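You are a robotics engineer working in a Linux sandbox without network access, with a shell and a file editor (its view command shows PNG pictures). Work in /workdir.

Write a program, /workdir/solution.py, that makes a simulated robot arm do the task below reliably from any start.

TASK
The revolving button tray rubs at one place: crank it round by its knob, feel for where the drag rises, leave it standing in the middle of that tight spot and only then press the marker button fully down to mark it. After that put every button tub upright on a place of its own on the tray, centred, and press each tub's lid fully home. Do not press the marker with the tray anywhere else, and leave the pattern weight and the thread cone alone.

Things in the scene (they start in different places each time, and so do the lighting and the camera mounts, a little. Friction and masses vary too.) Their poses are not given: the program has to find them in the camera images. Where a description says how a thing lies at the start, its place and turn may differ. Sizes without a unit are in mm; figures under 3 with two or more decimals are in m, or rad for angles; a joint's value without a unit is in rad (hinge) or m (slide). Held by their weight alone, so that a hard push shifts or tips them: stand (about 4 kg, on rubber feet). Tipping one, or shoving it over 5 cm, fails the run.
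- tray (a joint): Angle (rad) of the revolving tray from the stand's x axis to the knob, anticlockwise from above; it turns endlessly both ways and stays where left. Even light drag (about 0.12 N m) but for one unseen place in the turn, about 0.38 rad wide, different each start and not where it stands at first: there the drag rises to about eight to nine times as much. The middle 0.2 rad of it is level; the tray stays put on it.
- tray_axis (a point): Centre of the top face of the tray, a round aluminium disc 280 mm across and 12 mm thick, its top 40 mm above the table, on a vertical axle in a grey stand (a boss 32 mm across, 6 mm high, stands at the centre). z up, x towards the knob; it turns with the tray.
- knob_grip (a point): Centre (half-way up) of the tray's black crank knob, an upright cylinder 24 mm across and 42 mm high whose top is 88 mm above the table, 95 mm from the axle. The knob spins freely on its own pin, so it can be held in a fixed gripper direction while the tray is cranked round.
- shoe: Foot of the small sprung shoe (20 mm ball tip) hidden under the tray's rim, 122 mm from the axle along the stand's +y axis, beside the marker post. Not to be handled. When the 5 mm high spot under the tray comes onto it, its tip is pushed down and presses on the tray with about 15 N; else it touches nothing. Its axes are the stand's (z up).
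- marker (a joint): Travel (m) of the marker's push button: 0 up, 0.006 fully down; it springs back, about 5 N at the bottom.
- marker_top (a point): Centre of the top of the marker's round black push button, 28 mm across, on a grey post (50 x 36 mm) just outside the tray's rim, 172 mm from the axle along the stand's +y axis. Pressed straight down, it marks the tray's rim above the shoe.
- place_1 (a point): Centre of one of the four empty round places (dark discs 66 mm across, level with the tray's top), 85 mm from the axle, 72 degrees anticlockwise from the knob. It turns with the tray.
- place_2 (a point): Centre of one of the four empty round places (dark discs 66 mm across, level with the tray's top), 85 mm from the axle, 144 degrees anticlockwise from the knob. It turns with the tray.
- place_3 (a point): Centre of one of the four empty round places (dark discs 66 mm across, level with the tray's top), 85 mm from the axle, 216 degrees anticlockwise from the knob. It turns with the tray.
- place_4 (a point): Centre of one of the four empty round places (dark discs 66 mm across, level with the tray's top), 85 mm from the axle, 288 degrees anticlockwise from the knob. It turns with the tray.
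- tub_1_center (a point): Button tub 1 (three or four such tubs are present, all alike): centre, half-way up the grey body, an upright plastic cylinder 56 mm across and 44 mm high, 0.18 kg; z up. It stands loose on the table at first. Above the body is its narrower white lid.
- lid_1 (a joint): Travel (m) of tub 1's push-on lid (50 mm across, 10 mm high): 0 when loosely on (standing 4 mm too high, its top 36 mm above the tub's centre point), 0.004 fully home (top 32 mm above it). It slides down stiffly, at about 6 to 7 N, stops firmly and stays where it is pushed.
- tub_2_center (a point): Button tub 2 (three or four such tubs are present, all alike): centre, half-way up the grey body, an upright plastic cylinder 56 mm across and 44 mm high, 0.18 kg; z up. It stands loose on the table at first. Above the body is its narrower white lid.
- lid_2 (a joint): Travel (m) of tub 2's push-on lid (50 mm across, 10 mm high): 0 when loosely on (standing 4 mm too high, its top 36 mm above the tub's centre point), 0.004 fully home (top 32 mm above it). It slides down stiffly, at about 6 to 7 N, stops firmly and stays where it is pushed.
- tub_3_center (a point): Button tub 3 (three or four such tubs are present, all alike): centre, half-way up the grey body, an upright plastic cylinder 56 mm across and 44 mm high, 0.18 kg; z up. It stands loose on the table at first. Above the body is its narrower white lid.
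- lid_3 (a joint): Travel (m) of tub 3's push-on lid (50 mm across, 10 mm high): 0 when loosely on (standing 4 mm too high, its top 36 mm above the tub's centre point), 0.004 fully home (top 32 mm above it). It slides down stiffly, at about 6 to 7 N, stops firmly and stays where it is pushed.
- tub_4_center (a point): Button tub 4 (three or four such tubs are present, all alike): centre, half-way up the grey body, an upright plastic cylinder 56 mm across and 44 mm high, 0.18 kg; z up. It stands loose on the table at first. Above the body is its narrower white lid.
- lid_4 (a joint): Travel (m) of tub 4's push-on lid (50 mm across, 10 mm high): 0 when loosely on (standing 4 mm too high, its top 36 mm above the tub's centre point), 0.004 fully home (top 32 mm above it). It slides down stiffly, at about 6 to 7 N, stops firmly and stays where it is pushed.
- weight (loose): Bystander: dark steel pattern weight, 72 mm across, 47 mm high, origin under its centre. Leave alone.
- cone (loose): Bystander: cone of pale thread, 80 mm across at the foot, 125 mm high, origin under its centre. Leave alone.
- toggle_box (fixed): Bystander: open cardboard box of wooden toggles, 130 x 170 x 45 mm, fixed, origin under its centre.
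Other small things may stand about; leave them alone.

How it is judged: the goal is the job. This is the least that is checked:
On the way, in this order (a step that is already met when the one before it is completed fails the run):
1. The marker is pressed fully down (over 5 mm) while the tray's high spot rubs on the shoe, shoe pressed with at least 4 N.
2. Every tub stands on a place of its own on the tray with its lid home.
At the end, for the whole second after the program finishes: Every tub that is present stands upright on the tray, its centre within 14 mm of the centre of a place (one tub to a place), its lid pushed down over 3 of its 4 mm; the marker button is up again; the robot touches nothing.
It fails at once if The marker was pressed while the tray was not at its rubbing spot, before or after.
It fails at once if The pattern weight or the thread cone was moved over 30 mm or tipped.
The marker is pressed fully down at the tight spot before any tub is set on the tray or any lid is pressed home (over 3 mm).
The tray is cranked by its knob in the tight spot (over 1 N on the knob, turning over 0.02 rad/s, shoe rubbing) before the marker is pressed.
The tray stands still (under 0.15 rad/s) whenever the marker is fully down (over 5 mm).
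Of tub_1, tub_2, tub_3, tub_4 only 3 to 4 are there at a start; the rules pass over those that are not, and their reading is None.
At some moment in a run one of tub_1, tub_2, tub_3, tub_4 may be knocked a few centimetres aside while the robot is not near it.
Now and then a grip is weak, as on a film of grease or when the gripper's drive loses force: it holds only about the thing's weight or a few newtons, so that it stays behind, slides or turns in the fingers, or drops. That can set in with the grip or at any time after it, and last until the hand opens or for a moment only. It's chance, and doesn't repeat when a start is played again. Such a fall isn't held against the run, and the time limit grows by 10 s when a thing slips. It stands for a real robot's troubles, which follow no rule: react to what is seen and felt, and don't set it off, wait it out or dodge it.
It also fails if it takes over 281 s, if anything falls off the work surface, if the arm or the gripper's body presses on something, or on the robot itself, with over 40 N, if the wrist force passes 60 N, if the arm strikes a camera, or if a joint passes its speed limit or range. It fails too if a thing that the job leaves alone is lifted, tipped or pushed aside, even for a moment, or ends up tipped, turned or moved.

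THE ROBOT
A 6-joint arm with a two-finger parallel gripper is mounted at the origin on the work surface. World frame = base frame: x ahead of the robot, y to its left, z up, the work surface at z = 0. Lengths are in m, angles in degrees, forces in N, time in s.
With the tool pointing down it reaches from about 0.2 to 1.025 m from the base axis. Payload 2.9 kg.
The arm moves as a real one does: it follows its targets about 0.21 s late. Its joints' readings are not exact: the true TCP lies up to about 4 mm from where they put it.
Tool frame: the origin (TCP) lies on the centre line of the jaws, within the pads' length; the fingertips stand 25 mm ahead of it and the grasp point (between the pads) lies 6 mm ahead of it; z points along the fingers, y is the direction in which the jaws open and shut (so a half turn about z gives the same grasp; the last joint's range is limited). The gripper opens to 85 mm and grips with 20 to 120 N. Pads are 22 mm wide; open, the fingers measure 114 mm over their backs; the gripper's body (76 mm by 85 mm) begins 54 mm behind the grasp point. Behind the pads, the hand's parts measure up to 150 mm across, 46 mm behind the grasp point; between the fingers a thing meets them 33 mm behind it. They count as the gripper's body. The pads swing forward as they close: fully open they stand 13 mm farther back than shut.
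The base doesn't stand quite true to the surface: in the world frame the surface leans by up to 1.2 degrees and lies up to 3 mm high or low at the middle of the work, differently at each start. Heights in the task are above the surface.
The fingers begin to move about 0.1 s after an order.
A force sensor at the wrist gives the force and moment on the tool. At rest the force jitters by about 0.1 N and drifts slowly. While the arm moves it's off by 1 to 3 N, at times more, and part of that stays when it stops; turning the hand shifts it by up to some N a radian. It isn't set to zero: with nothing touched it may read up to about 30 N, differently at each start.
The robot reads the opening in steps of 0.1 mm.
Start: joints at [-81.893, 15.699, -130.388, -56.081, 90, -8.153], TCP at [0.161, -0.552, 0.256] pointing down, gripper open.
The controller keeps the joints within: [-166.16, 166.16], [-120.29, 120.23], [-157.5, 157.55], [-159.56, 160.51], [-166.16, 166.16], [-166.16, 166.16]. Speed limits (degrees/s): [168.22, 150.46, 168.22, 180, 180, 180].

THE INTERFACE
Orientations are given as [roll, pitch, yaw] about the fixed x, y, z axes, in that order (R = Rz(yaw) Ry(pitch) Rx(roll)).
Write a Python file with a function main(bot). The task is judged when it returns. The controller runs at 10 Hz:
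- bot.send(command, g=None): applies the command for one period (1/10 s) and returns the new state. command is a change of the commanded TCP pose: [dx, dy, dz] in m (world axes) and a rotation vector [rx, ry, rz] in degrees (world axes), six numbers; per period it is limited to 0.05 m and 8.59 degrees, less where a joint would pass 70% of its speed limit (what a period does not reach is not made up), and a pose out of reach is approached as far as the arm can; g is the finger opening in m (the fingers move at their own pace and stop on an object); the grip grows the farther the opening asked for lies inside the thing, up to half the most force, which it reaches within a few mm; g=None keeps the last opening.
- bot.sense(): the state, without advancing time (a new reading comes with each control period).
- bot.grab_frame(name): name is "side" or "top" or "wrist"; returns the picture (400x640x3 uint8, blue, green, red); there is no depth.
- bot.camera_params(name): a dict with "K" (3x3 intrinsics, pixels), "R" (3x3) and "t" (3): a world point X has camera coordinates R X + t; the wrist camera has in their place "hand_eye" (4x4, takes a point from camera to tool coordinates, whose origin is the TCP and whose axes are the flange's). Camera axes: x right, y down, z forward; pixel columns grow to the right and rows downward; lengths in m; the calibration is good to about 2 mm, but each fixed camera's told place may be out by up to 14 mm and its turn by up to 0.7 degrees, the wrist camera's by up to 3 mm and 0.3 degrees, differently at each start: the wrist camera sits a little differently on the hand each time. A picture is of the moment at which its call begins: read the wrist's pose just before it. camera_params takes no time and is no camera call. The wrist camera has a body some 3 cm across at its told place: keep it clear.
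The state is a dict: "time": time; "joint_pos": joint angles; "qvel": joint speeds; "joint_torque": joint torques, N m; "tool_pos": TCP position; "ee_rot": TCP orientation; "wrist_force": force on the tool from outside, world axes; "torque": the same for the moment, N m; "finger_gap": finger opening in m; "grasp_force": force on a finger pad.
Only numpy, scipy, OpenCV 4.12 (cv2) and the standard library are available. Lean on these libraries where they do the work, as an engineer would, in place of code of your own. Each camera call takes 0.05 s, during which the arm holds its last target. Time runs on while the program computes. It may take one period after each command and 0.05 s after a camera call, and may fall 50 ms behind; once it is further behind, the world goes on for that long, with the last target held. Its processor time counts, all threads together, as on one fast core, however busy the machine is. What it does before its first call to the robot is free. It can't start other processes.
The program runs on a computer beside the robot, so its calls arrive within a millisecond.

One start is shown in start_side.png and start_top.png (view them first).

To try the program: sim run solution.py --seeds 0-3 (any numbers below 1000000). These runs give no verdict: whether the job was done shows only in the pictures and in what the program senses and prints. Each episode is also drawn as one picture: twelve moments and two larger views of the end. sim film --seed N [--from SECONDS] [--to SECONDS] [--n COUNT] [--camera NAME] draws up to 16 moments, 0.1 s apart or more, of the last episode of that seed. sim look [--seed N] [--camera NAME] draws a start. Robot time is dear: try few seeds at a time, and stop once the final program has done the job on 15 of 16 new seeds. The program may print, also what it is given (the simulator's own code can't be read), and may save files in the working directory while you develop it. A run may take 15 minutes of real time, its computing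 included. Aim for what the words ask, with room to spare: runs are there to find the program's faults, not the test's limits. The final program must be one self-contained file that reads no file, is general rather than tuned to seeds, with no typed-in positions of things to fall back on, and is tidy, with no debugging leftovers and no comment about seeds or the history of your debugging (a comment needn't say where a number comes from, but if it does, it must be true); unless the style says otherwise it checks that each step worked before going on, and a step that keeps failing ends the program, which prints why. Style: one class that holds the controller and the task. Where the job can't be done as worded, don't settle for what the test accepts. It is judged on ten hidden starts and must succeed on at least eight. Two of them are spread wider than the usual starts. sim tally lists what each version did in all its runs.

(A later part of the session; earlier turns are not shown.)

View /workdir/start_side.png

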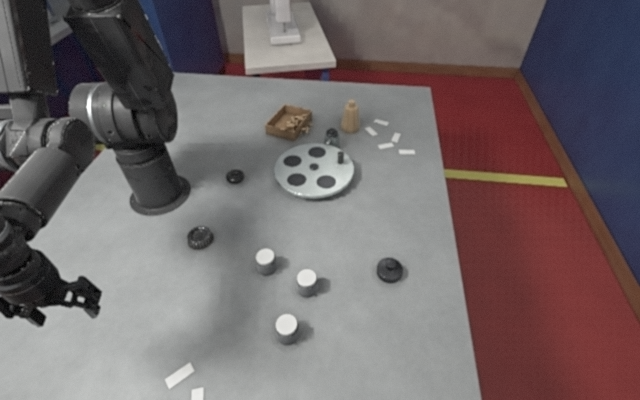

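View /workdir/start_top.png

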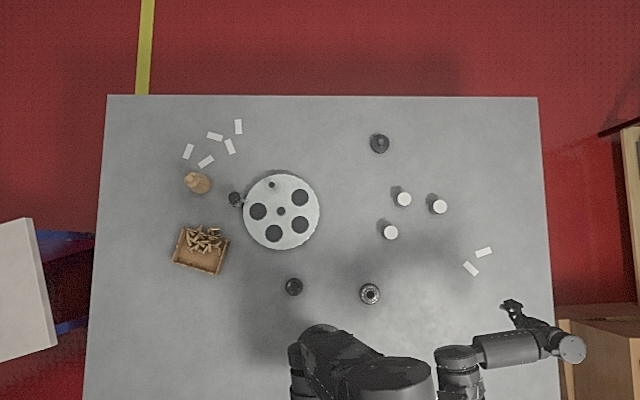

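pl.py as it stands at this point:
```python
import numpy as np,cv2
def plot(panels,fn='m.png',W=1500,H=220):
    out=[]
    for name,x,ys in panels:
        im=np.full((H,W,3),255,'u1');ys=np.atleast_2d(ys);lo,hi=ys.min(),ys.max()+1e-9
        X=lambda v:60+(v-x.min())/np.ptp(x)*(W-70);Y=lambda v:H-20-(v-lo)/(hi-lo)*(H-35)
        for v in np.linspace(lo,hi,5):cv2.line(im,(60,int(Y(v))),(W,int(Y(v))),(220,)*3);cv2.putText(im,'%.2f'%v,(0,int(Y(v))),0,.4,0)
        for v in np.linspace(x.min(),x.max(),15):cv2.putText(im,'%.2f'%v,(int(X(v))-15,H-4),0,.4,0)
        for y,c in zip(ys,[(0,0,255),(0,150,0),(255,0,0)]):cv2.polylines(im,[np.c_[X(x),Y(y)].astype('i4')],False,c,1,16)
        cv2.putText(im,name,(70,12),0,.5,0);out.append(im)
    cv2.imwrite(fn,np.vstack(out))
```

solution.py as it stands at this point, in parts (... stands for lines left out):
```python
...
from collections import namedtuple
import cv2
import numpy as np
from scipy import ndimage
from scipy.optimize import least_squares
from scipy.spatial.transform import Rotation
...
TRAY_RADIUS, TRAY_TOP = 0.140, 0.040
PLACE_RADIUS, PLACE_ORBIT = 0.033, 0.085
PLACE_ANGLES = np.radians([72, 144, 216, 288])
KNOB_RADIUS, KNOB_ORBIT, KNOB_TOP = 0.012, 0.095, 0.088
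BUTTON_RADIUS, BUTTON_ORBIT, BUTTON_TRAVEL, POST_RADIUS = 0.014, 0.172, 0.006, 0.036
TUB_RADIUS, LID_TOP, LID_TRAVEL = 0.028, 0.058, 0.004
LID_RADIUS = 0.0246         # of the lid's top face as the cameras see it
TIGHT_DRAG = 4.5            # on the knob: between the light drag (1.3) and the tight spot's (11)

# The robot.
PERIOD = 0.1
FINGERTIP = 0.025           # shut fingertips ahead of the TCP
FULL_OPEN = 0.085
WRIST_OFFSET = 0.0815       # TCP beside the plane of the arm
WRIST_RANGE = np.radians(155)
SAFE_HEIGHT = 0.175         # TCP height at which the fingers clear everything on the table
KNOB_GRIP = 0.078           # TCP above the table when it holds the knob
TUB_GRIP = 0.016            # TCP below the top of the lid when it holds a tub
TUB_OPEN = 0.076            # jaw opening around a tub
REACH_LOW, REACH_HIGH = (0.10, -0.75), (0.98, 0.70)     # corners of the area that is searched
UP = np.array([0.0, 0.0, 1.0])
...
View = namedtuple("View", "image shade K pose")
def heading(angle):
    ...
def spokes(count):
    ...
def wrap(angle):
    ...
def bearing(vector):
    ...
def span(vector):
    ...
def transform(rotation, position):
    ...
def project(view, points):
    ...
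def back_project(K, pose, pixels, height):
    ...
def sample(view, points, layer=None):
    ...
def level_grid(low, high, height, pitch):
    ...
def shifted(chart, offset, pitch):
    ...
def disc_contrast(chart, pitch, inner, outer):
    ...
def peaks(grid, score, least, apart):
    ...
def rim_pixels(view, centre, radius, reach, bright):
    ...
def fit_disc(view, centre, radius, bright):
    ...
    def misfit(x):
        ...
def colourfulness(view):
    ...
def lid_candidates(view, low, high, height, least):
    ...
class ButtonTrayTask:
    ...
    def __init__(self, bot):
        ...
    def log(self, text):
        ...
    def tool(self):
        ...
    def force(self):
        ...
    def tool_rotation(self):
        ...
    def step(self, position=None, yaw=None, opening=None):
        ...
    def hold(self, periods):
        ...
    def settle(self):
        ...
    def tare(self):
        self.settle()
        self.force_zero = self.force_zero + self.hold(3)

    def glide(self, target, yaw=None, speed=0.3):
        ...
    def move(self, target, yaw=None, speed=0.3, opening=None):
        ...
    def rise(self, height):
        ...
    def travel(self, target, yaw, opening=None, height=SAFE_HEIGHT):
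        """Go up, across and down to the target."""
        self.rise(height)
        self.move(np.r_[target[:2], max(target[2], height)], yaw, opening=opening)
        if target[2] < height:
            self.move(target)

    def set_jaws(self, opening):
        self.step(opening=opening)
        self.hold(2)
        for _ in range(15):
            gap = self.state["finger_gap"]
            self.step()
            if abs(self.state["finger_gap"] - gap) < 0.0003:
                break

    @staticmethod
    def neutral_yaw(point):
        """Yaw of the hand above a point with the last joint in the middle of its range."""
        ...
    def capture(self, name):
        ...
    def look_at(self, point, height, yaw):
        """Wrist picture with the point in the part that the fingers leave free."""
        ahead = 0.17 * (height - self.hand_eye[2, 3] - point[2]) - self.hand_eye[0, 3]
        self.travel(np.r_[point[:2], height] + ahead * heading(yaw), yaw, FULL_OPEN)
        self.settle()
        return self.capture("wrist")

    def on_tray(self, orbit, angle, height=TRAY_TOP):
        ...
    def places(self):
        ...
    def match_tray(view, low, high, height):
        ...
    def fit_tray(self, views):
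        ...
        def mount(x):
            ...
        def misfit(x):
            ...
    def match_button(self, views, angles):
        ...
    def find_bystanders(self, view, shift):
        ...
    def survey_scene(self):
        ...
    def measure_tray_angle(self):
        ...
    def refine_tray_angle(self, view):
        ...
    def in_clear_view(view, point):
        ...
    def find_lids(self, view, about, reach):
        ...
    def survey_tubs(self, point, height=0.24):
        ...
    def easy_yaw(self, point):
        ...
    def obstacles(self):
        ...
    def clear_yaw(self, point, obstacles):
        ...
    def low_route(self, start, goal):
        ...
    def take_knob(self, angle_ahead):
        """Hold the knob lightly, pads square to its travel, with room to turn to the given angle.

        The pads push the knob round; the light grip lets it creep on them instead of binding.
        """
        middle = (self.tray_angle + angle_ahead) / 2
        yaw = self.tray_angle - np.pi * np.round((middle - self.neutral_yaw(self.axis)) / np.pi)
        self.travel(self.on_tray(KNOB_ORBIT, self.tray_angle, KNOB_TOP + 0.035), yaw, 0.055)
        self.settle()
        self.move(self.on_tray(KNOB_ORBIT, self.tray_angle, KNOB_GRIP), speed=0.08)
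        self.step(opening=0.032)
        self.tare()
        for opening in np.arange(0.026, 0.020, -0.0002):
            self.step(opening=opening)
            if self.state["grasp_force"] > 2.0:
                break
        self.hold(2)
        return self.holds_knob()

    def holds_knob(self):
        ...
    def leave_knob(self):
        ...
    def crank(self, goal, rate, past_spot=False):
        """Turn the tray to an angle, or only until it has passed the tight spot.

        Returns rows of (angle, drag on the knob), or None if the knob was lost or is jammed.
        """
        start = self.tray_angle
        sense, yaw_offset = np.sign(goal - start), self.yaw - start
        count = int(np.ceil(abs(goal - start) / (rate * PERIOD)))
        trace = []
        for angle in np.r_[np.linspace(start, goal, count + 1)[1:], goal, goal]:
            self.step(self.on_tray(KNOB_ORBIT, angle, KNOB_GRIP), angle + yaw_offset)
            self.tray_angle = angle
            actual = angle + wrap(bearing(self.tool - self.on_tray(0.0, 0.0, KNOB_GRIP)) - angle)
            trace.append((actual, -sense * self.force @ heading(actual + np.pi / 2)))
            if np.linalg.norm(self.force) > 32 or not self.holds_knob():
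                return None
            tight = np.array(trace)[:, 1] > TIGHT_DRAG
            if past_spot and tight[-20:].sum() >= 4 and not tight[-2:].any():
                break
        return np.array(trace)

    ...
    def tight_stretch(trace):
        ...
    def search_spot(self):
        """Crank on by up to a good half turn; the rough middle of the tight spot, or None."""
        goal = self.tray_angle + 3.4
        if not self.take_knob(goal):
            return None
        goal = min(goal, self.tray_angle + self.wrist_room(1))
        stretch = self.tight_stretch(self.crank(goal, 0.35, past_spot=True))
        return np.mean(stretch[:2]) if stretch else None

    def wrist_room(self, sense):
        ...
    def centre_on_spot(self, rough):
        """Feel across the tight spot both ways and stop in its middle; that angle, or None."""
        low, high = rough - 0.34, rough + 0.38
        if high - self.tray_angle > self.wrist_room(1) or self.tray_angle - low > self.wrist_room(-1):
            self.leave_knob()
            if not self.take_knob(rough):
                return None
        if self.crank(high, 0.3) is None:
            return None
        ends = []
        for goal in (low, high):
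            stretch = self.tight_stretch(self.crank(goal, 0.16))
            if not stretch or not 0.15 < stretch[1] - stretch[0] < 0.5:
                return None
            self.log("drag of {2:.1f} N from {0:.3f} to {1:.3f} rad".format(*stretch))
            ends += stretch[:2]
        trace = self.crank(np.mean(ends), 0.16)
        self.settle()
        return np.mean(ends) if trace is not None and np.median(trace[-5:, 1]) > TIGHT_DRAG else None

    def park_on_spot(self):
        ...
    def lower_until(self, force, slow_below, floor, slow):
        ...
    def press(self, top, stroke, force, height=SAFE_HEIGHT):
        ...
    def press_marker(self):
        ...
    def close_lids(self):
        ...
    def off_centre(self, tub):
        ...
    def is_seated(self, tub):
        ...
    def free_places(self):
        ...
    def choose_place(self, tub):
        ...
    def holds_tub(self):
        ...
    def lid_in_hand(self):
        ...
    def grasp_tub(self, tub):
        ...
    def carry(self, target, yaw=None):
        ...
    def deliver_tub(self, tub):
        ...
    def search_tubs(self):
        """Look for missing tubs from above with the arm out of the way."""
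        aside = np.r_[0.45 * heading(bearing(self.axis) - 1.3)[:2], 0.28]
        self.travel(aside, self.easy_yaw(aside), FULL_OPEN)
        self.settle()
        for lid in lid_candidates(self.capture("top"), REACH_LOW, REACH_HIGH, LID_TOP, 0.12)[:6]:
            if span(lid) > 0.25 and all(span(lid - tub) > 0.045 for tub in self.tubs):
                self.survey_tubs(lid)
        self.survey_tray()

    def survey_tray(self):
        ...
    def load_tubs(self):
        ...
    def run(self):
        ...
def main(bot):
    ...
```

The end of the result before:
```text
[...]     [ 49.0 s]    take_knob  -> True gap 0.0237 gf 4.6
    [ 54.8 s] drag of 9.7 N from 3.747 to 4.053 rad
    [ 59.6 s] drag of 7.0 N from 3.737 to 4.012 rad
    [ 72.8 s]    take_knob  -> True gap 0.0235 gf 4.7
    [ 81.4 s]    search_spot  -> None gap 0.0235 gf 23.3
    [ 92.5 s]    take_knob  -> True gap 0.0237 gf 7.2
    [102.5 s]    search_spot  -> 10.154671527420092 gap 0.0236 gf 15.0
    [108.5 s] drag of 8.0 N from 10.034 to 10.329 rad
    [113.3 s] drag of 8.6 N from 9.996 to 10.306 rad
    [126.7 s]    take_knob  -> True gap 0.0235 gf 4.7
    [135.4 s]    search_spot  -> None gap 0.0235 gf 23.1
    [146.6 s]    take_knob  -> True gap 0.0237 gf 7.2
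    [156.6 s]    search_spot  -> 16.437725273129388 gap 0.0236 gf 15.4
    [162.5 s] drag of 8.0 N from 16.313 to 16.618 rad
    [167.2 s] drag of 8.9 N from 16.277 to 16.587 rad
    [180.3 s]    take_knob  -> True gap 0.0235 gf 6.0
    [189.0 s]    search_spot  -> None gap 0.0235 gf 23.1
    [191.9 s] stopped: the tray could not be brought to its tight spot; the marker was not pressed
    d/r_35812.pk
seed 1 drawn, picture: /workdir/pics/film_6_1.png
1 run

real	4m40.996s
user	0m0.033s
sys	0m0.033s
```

```bash
cd /workdir; cat > pc.py <<'E'
from pl import *;import pickle,sys
L,c,_=pickle.load(open(sys.argv[1],'rb'));L=L[(L[:,0]>float(sys.argv[2]))&(L[:,0]<float(sys.argv[3]))]
d=L[:,4:7]-c;a=np.unwrap(np.arctan2(d[:,1],d[:,0]));t=L[:,0]
plot([('Ft',t,[-L[:,7]*np.sin(a)+L[:,8]*np.cos(a)]),('Fr Fz',t,[L[:,7]*np.cos(a)+L[:,8]*np.sin(a),L[:,9]]),('a',t,a),('r',t,[np.hypot(*d.T[:2])*1e3,np.hypot(*(L[:,1:4]-c).T[:2])*1e3]),('z',t,L[:,[6,3]].T*1e3),('gap',t,[L[:,10]*1e3,L[:,11]])])
E
python3 pc.py d/r_35812.pk 92 117
```

View /workdir/m.png

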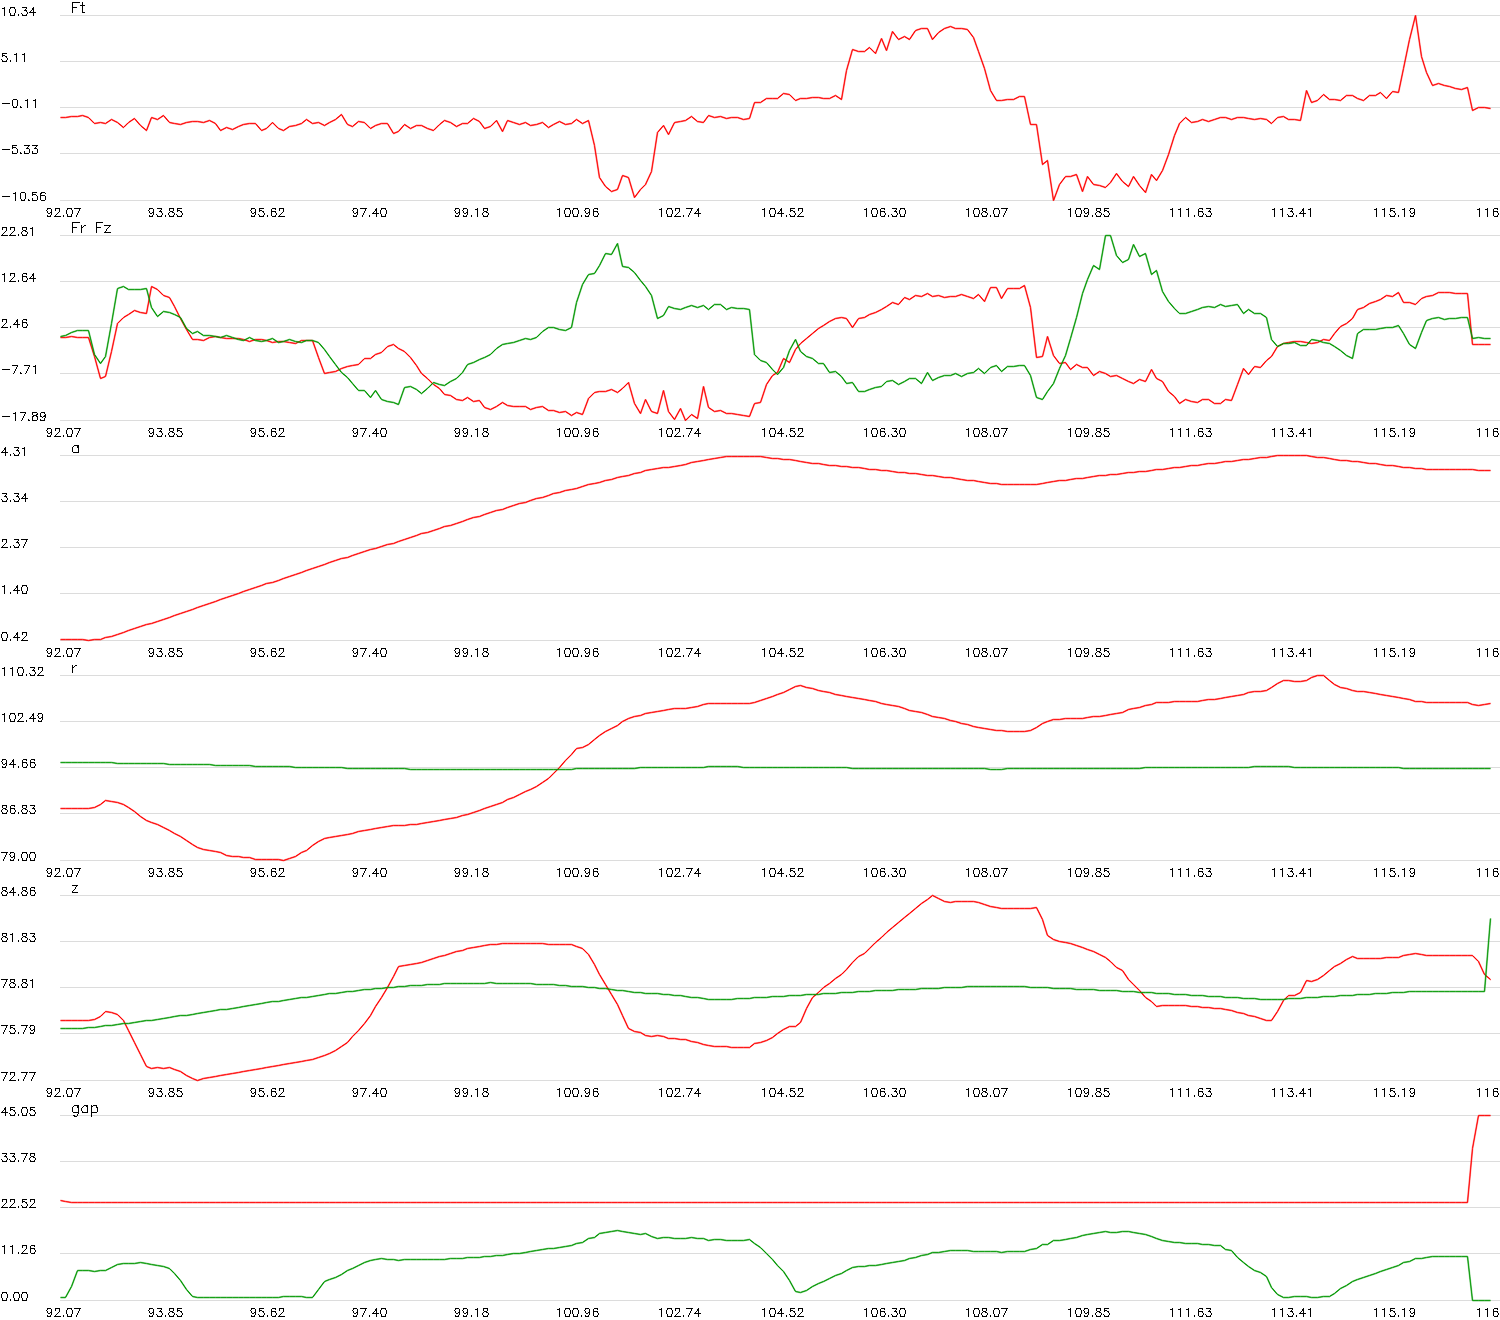

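```bash
cd /workdir; python3 -c "
from pl import *;import pickle
np.set_printoptions(precision=2,suppress=True,linewidth=200)
L,c,_=pickle.load(open('d/r_35812.pk','rb'));L=L[L[:,0]<95]
still=np.r_[False,abs(np.diff(L[:,1:4],axis=0)).max(1)<1e-7]
for i in np.flatnonzero(still[:-1]&~still[1:]):print(L[i,0].round(1),(L[i,4:7]-L[i,1:4])*1e3,L[i,12:])
L=L[L[:,0]<65]
plot([('err',L[:,0],np.clip((L[:,4:7]-np.roll(L[:,1:4],1,0)).T*1e3,-15,15)),('F',L[:,0],L[:,7:10].T),('gf',L[:,0],L[:,11])],H=330)"
```

View /workdir/m.png

```text
4.7 [-0.22 -0.75  0.49] [   1.68    9.61 -127.99  -47.6    89.92   81.97]
6.9 [ 0.42 -0.38  0.95] [  -0.06   16.6  -136.88  -63.58   89.92    0.02]
9.2 [-0.28 -0.43 -0.21] [  -1.9     9.14 -128.73  -47.83   90.02  -82.05]
15.5 [  0.31 -15.62   1.89] [  -1.94   40.81 -118.84  -69.7    90.5   166.1 ]
18.7 [  0.09 -15.75   0.77] [  -1.95   47.02 -118.61  -75.62   90.52  166.1 ]
29.4 [ -1.62 -14.32  -0.38] [  -8.89   46.96 -147.97 -105.06   89.56  -35.77]
31.3 [ -0.84 -15.98  -0.38] [  -5.28   17.21 -136.27  -63.61   89.56  -32.06]
35.8 [  0.47 -15.81   2.38] [ -10.32   35.43 -147.22  -92.54   90.37  136.65]
38.9 [ -0.11 -15.66   0.53] [ -10.35   45.97 -146.87 -102.57   90.42  136.65]
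40.4 [ -1.13 -15.48  -0.9 ] [ -12.71   45.14 -142.9   -97.5    90.22  112.62]
45.9 [ -0.28 -15.67   0.59] [ -12.51   36.33 -143.6   -90.38   89.75  -67.41]
49.0 [ -0.09 -15.6    0.61] [ -12.51   45.78 -143.18  -99.43   89.75  -67.41]
50.0 [ -1.33 -13.07  -1.24] [ -13.02   45.77 -140.34  -96.63   89.87  -80.52]
54.8 [  0.87 -17.03   3.53] [  -9.12   46.41 -147.85 -104.81   89.45  -36.23]
59.6 [ -3.17 -11.31  -0.98] [ -12.85   45.66 -140.59  -96.66   89.77  -80.43]
63.4 [ -0.05 -15.38   1.54] [ -11.47   46.08 -145.34 -101.92   89.69  -55.79]
65.3 [ -1.09 -15.74  -0.7 ] [  -6.09   17.69 -135.66  -63.58   89.69  -50.4 ]
69.6 [  0.42 -15.83   2.36] [ -12.66   35.34 -143.24  -88.32   90.22  112.95]
72.8 [ -0.34 -15.52   0.46] [ -12.68   44.95 -142.97  -97.47   90.29  112.95]
82.4 [  0.44 -18.    -2.37] [   2.44   46.9  -121.62  -78.71   89.39  -42.74]
84.5 [ -0.13 -15.08  -0.18] [  -6.05   17.74 -135.48  -63.52   89.69  -51.43]
89.3 [  0.42 -15.67   2.04] [   1.06   40.22 -120.33  -70.45   90.43  146.45]
92.5 [ -0.37 -15.48   0.51] [   1.08   46.57 -120.16  -76.51   90.46  146.46]
```

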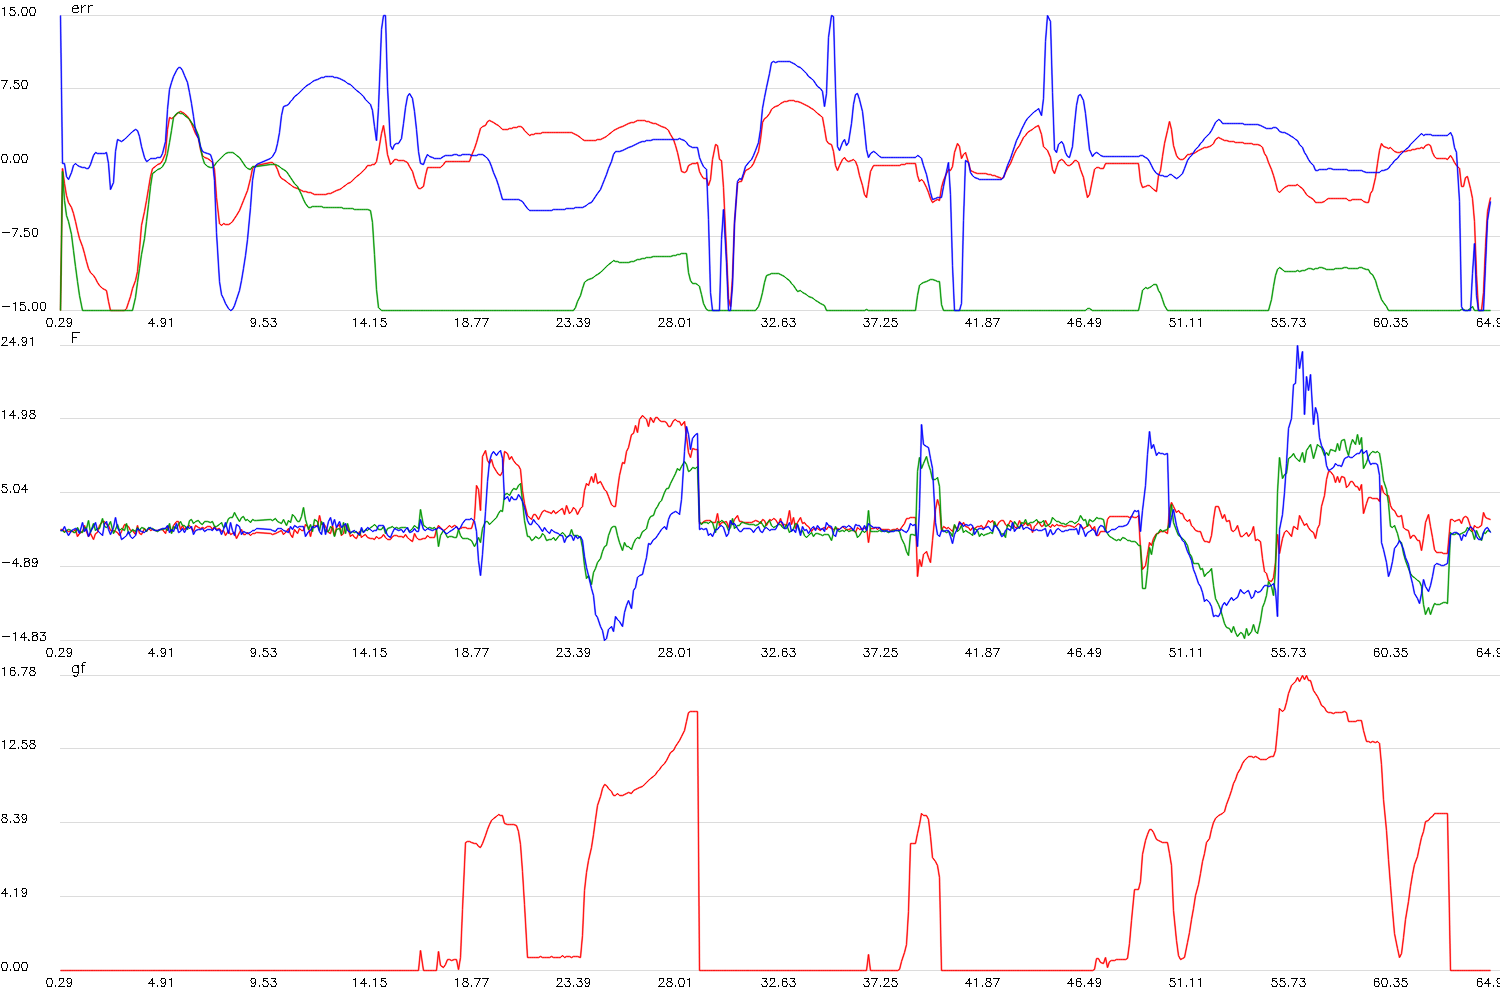

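```bash
cd /workdir; cat > ed.py <<'E'
s=open('solution.py').read()
def rep(a,b):
    global s
    assert s.count(a)==1,(s.count(a),a)
    s=s.replace(a,b);open('solution.py','w').write(s)
E
python3 - <<'E'
from ed import rep
rep('''        """Go up, across and down to the target."""''','''        """Go up, across and down to the target, and come to rest there."""''')
rep('''            self.move(target)

''','''            self.move(target)
        for _ in range(3):
            self.settle()
            twist = (self.tool_rotation() * self.rotation.inv()).magnitude()
            if np.linalg.norm(self.tool - target) < 0.005 and twist < 0.03:
                return
            # The controller has cut a command short: start again from where the arm is.
            self.hold(5)
            self.position, self.rotation = self.tool, self.tool_rotation()
            self.yaw += wrap(np.radians(self.state["ee_rot"][2]) - self.yaw)
            self.move(target, yaw)
        raise RuntimeError(f"the arm does not reach {target.round(3)}")

''')
rep('''yaw, FULL_OPEN)
        self.settle()
''','''yaw, FULL_OPEN)
''')
rep('''self.easy_yaw(aside), FULL_OPEN)
        self.settle()
''','''self.easy_yaw(aside), FULL_OPEN)
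''')
rep('''        self.settle()
        self.force_zero =''','''        self.hold(2)
        self.force_zero =''')
rep('''        middle = (self.tray_angle + angle_ahead) / 2
        yaw = self.tray_angle - np.pi * np.round((middle - self.neutral_yaw(self.axis)) / np.pi)
        self.travel(self.on_tray(KNOB_ORBIT, self.tray_angle, KNOB_TOP + 0.035), yaw, 0.055)
        self.settle()
''','''        above = self.on_tray(KNOB_ORBIT, self.tray_angle, KNOB_TOP + 0.035)
        yaws = self.tray_angle + np.pi * (np.arange(-2, 3) - np.round(self.tray_angle / np.pi))
        yaws = yaws[np.abs(yaws - self.neutral_yaw(above)) < WRIST_RANGE]
        yaw = yaws[np.abs(yaws + angle_ahead - self.tray_angle - self.neutral_yaw(self.axis)).argmin()]
        self.travel(above, yaw, 0.055)
''')
rep('''        for opening in np.arange(0.026, 0.020, -0.0002):
            self.step(opening=opening)
            if self.state["grasp_force"] > 2.0:
                break
''','''        for opening in np.arange(0.025, 0.020, -0.0002):
            self.step(opening=opening)
            if self.state["grasp_force"] > 2.0 and self.state["finger_gap"] < 2 * KNOB_RADIUS + 0.0005:
                self.step(opening=opening + 0.0003)
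                break
''')
rep('''        """Crank on by up to a good half turn; the rough middle of the tight spot, or None."""
        goal = self.tray_angle + 3.4
        if not self.take_knob(goal):
            return None
        goal = min(goal, self.tray_angle + self.wrist_room(1))
''','''        """Crank on as far as the wrist allows; the rough middle of the tight spot, or None."""
        if not self.take_knob(self.tray_angle + 2 * np.pi):
            return None
        goal = self.tray_angle + self.wrist_room(1)
''')
rep('''            if not stretch or not 0.15 < stretch[1] - stretch[0] < 0.5:
                return None
''','''            if not stretch or not 0.15 < stretch[1] - stretch[0] < 0.5:
                self.log("the tight spot was not felt again")
                return None
''')
rep("count = int(np.ceil(abs(goal - start) / (rate * PERIOD)))","count = int(abs(goal - start) / (rate * PERIOD)) + 1")
rep("np.median(trace[-5:, 1])","np.median(trace[-7:, 1])")
rep("TIGHT_DRAG = 4.5 ","TIGHT_DRAG = 4.0 ")
E
cat solution.py dbg_tail.py > dbg.py; time sim run dbg.py --seeds 1; python3 pc.py d/r_35812.pk 14 80
```

View /workdir/m.png

```text
seed 1: ran (273.61 s, 0.91 s of it while the program computed)
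  peaks (forces smoothed over 0.04 s; joint_speed as a share of its limit): {'wrist_N': 27.73, 'joint_speed': 0.47}
  printed:
    [  9.2 s] tray at [0.575  0.0593 0.0394] (misfit 0.14 mm), marker at [0.5018 0.2145 0.0895] (contrast 0.127), 4 tubs
    [ 14.7 s]    take_knob  -> True gap 0.0239 gf 2.7
    [ 21.6 s]    search_spot  -> None gap 0.0239 gf 2.9
    [ 31.2 s]    take_knob  -> True gap 0.0239 gf 3.3
    [ 36.1 s]    search_spot  -> 3.8738908981744262 gap 0.0239 gf 3.9
    [ 41.4 s] drag of 7.4 N from 3.772 to 4.055 rad
    [ 46.2 s] drag of 8.6 N from 3.721 to 4.029 rad
    [ 51.6 s] tight spot's middle at 3.894 rad, tray left at 3.917 rad
    [ 61.9 s] pressed: travel felt 6.3 mm, 7.3 mm below the top as seen, 13.5 N
    [ 71.5 s]    grasp_tub (array([ 0.5078, -0.1261,  0.0572]),) -> True gap 0.0545 gf 61.2
    [ 71.5 s]    low_route  -> [array([ 0.5785, -0.0365,  0.    ]), array([0.5891, 0.1431, 0.0393])] gap 0.0545 gf 61.2
    [ 74.7 s]    lid_in_hand  -> [ 0.005  -0.0058  0.0221] gap 0.0544 gf 63.4
    [ 80.7 s] tub set down; the tubs on the tray are [8.1] mm off centre
    [ 87.0 s]    grasp_tub (array([0.5854, 0.1491, 0.0952]),) -> True gap 0.0545 gf 60.9
    [ 87.0 s]    low_route  -> [array([0.589 , 0.1432, 0.0393])] gap 0.0545 gf 60.9
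    [ 88.1 s]    lid_in_hand  -> [ 0.0009 -0.0005  0.0169] gap 0.0544 gf 63.4
    [ 95.7 s] tub set down; the tubs on the tray are [1.0] mm off centre
    [102.1 s]    grasp_tub (array([ 0.6644, -0.0858,  0.0536]),) -> True gap 0.0545 gf 60.7
    [102.1 s]    low_route  -> [array([0.5521, 0.0516, 0.    ]), array([0.4998, 0.099 , 0.0408])] gap 0.0545 gf 60.7
    [105.0 s]    lid_in_hand  -> [-0.0028 -0.0063  0.0212] gap 0.0552 gf 27.4
    [111.3 s] tub set down; the tubs on the tray are [0.6] mm off centre
    [118.7 s]    grasp_tub (array([ 0.4771, -0.2864,  0.0555]),) -> True gap 0.0545 gf 60.4
    [118.7 s]    low_route  -> [array([ 0.6431, -0.2424,  0.    ]), array([0.6591, 0.0717, 0.0379])] gap 0.0545 gf 60.4
    [123.3 s]    lid_in_hand  -> [-0.0002 -0.0062  0.0205] gap 0.0544 gf 63.4
    [129.5 s] tub set down; the tubs on the tray are [6.1, 0.8] mm off centre
    [135.5 s]    grasp_tub (array([0.6611, 0.0778, 0.0927]),) -> True gap 0.0546 gf 59.7
    [135.5 s]    low_route  -> [array([0.6591, 0.0715, 0.0379])] gap 0.0546 gf 59.7
    [136.5 s]    lid_in_hand  -> [ 0.0008 -0.0001  0.0161] gap 0.0545 gf 63.5
    [144.7 s] tub set down; the tubs on the tray are [1.1, 0.8] mm off centre
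    [152.4 s]    grasp_tub (array([ 0.5352, -0.4227,  0.0561]),) -> True gap 0.0545 gf 60.7
    [152.4 s]    low_route  -> [array([ 0.3825, -0.0419,  0.    ]), array([0.4998, 0.099 , 0.0408])] gap 0.0545 gf 60.7
    [157.8 s]    lid_in_hand  -> [-0.0023 -0.005   0.0194] gap 0.0543 gf 63.7
    [165.3 s] tub set down; the tubs on the tray are [47.6, 1.9, 56.7, 0.9] mm off centre
    [171.3 s]    grasp_tub (array([0.5456, 0.0967, 0.0968]),) -> True gap 0.0544 gf 59.8
    [171.3 s]    low_route  -> [array([0.5812, 0.011 , 0.    ]), array([ 0.6168, -0.0147,  0.0385])] gap 0.0544 gf 59.8
    [173.4 s]    lid_in_hand  -> [-0.0014 -0.005   0.0189] gap 0.0543 gf 63.3
    [179.1 s] tub set down; the tubs on the tray are [56.8, 0.3, 0.6, 7.5] mm off centre
    [185.2 s]    grasp_tub (array([ 0.6203, -0.0078,  0.0943]),) -> True gap 0.0542 gf 61.0
    [185.2 s]    low_route  -> [array([ 0.6168, -0.0147,  0.0385])] gap 0.0542 gf 61.0
    [186.3 s]    lid_in_hand  -> [-0.0015 -0.0038  0.0169] gap 0.0541 gf 63.2
    [191.8 s] tub set down; the tubs on the tray are [0.8, 56.0, 1.0, 8.5] mm off centre
    [197.8 s]    grasp_tub (array([ 0.6211, -0.0071,  0.0944]),) -> True gap 0.0542 gf 61.3
    [197.8 s]    low_route  -> [array([ 0.6168, -0.0147,  0.0385])] gap 0.0542 gf 61.3
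    [198.9 s]    lid_in_hand  -> [-0.0015 -0.0038  0.0169] gap 0.0541 gf 63.2
    [207.5 s] the tub is not in the hand as it should be; looking for it
    [215.4 s]    grasp_tub (array([ 0.6207, -0.0081,  0.0941]),) -> True gap 0.0542 gf 61.2
    [215.4 s]    low_route  -> [array([ 0.6168, -0.0147,  0.0385])] gap 0.0542 gf 61.2
    [216.5 s]    lid_in_hand  -> [-0.0013 -0.0037  0.0168] gap 0.0541 gf 63.2
    [221.9 s] tub set down; the tubs on the tray are [55.2, 1.5, 1.7, 8.4] mm off centre
    [227.9 s]    grasp_tub (array([ 0.6207, -0.0071,  0.0943]),) -> True gap 0.0543 gf 60.5
    [227.9 s]    low_route  -> [array([ 0.6168, -0.0147,  0.0385])] gap 0.0543 gf 60.5
    [228.9 s]    lid_in_hand  -> [0.0004 0.0017 0.0122] gap 0.0542 gf 63.3
    [235.7 s] tub set down; the tubs on the tray are [54.6, 1.9, 2.2, 2.4] mm off centre
    [242.4 s]    grasp_tub (array([0.5092, 0.147 , 0.0964]),) -> True gap 0.0545 gf 61.0
    [242.4 s]    low_route  -> [array([0.4976, 0.0946, 0.0409])] gap 0.0545 gf 61.0
    [244.5 s]    lid_in_hand  -> [-0.0028 -0.0077  0.0227] gap 0.0544 gf 63.4
    [250.5 s] tub set down; the tubs on the tray are [1.3, 1.1, 2.2] mm off centre
    [272.0 s] stopped: the tubs keep failing to reach their places
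    d/r_35812.pk
seed 1 drawn, picture: /workdir/pics/film_7_1.png
1 run

real	7m45.217s
user	0m0.043s
sys	0m0.018s
```

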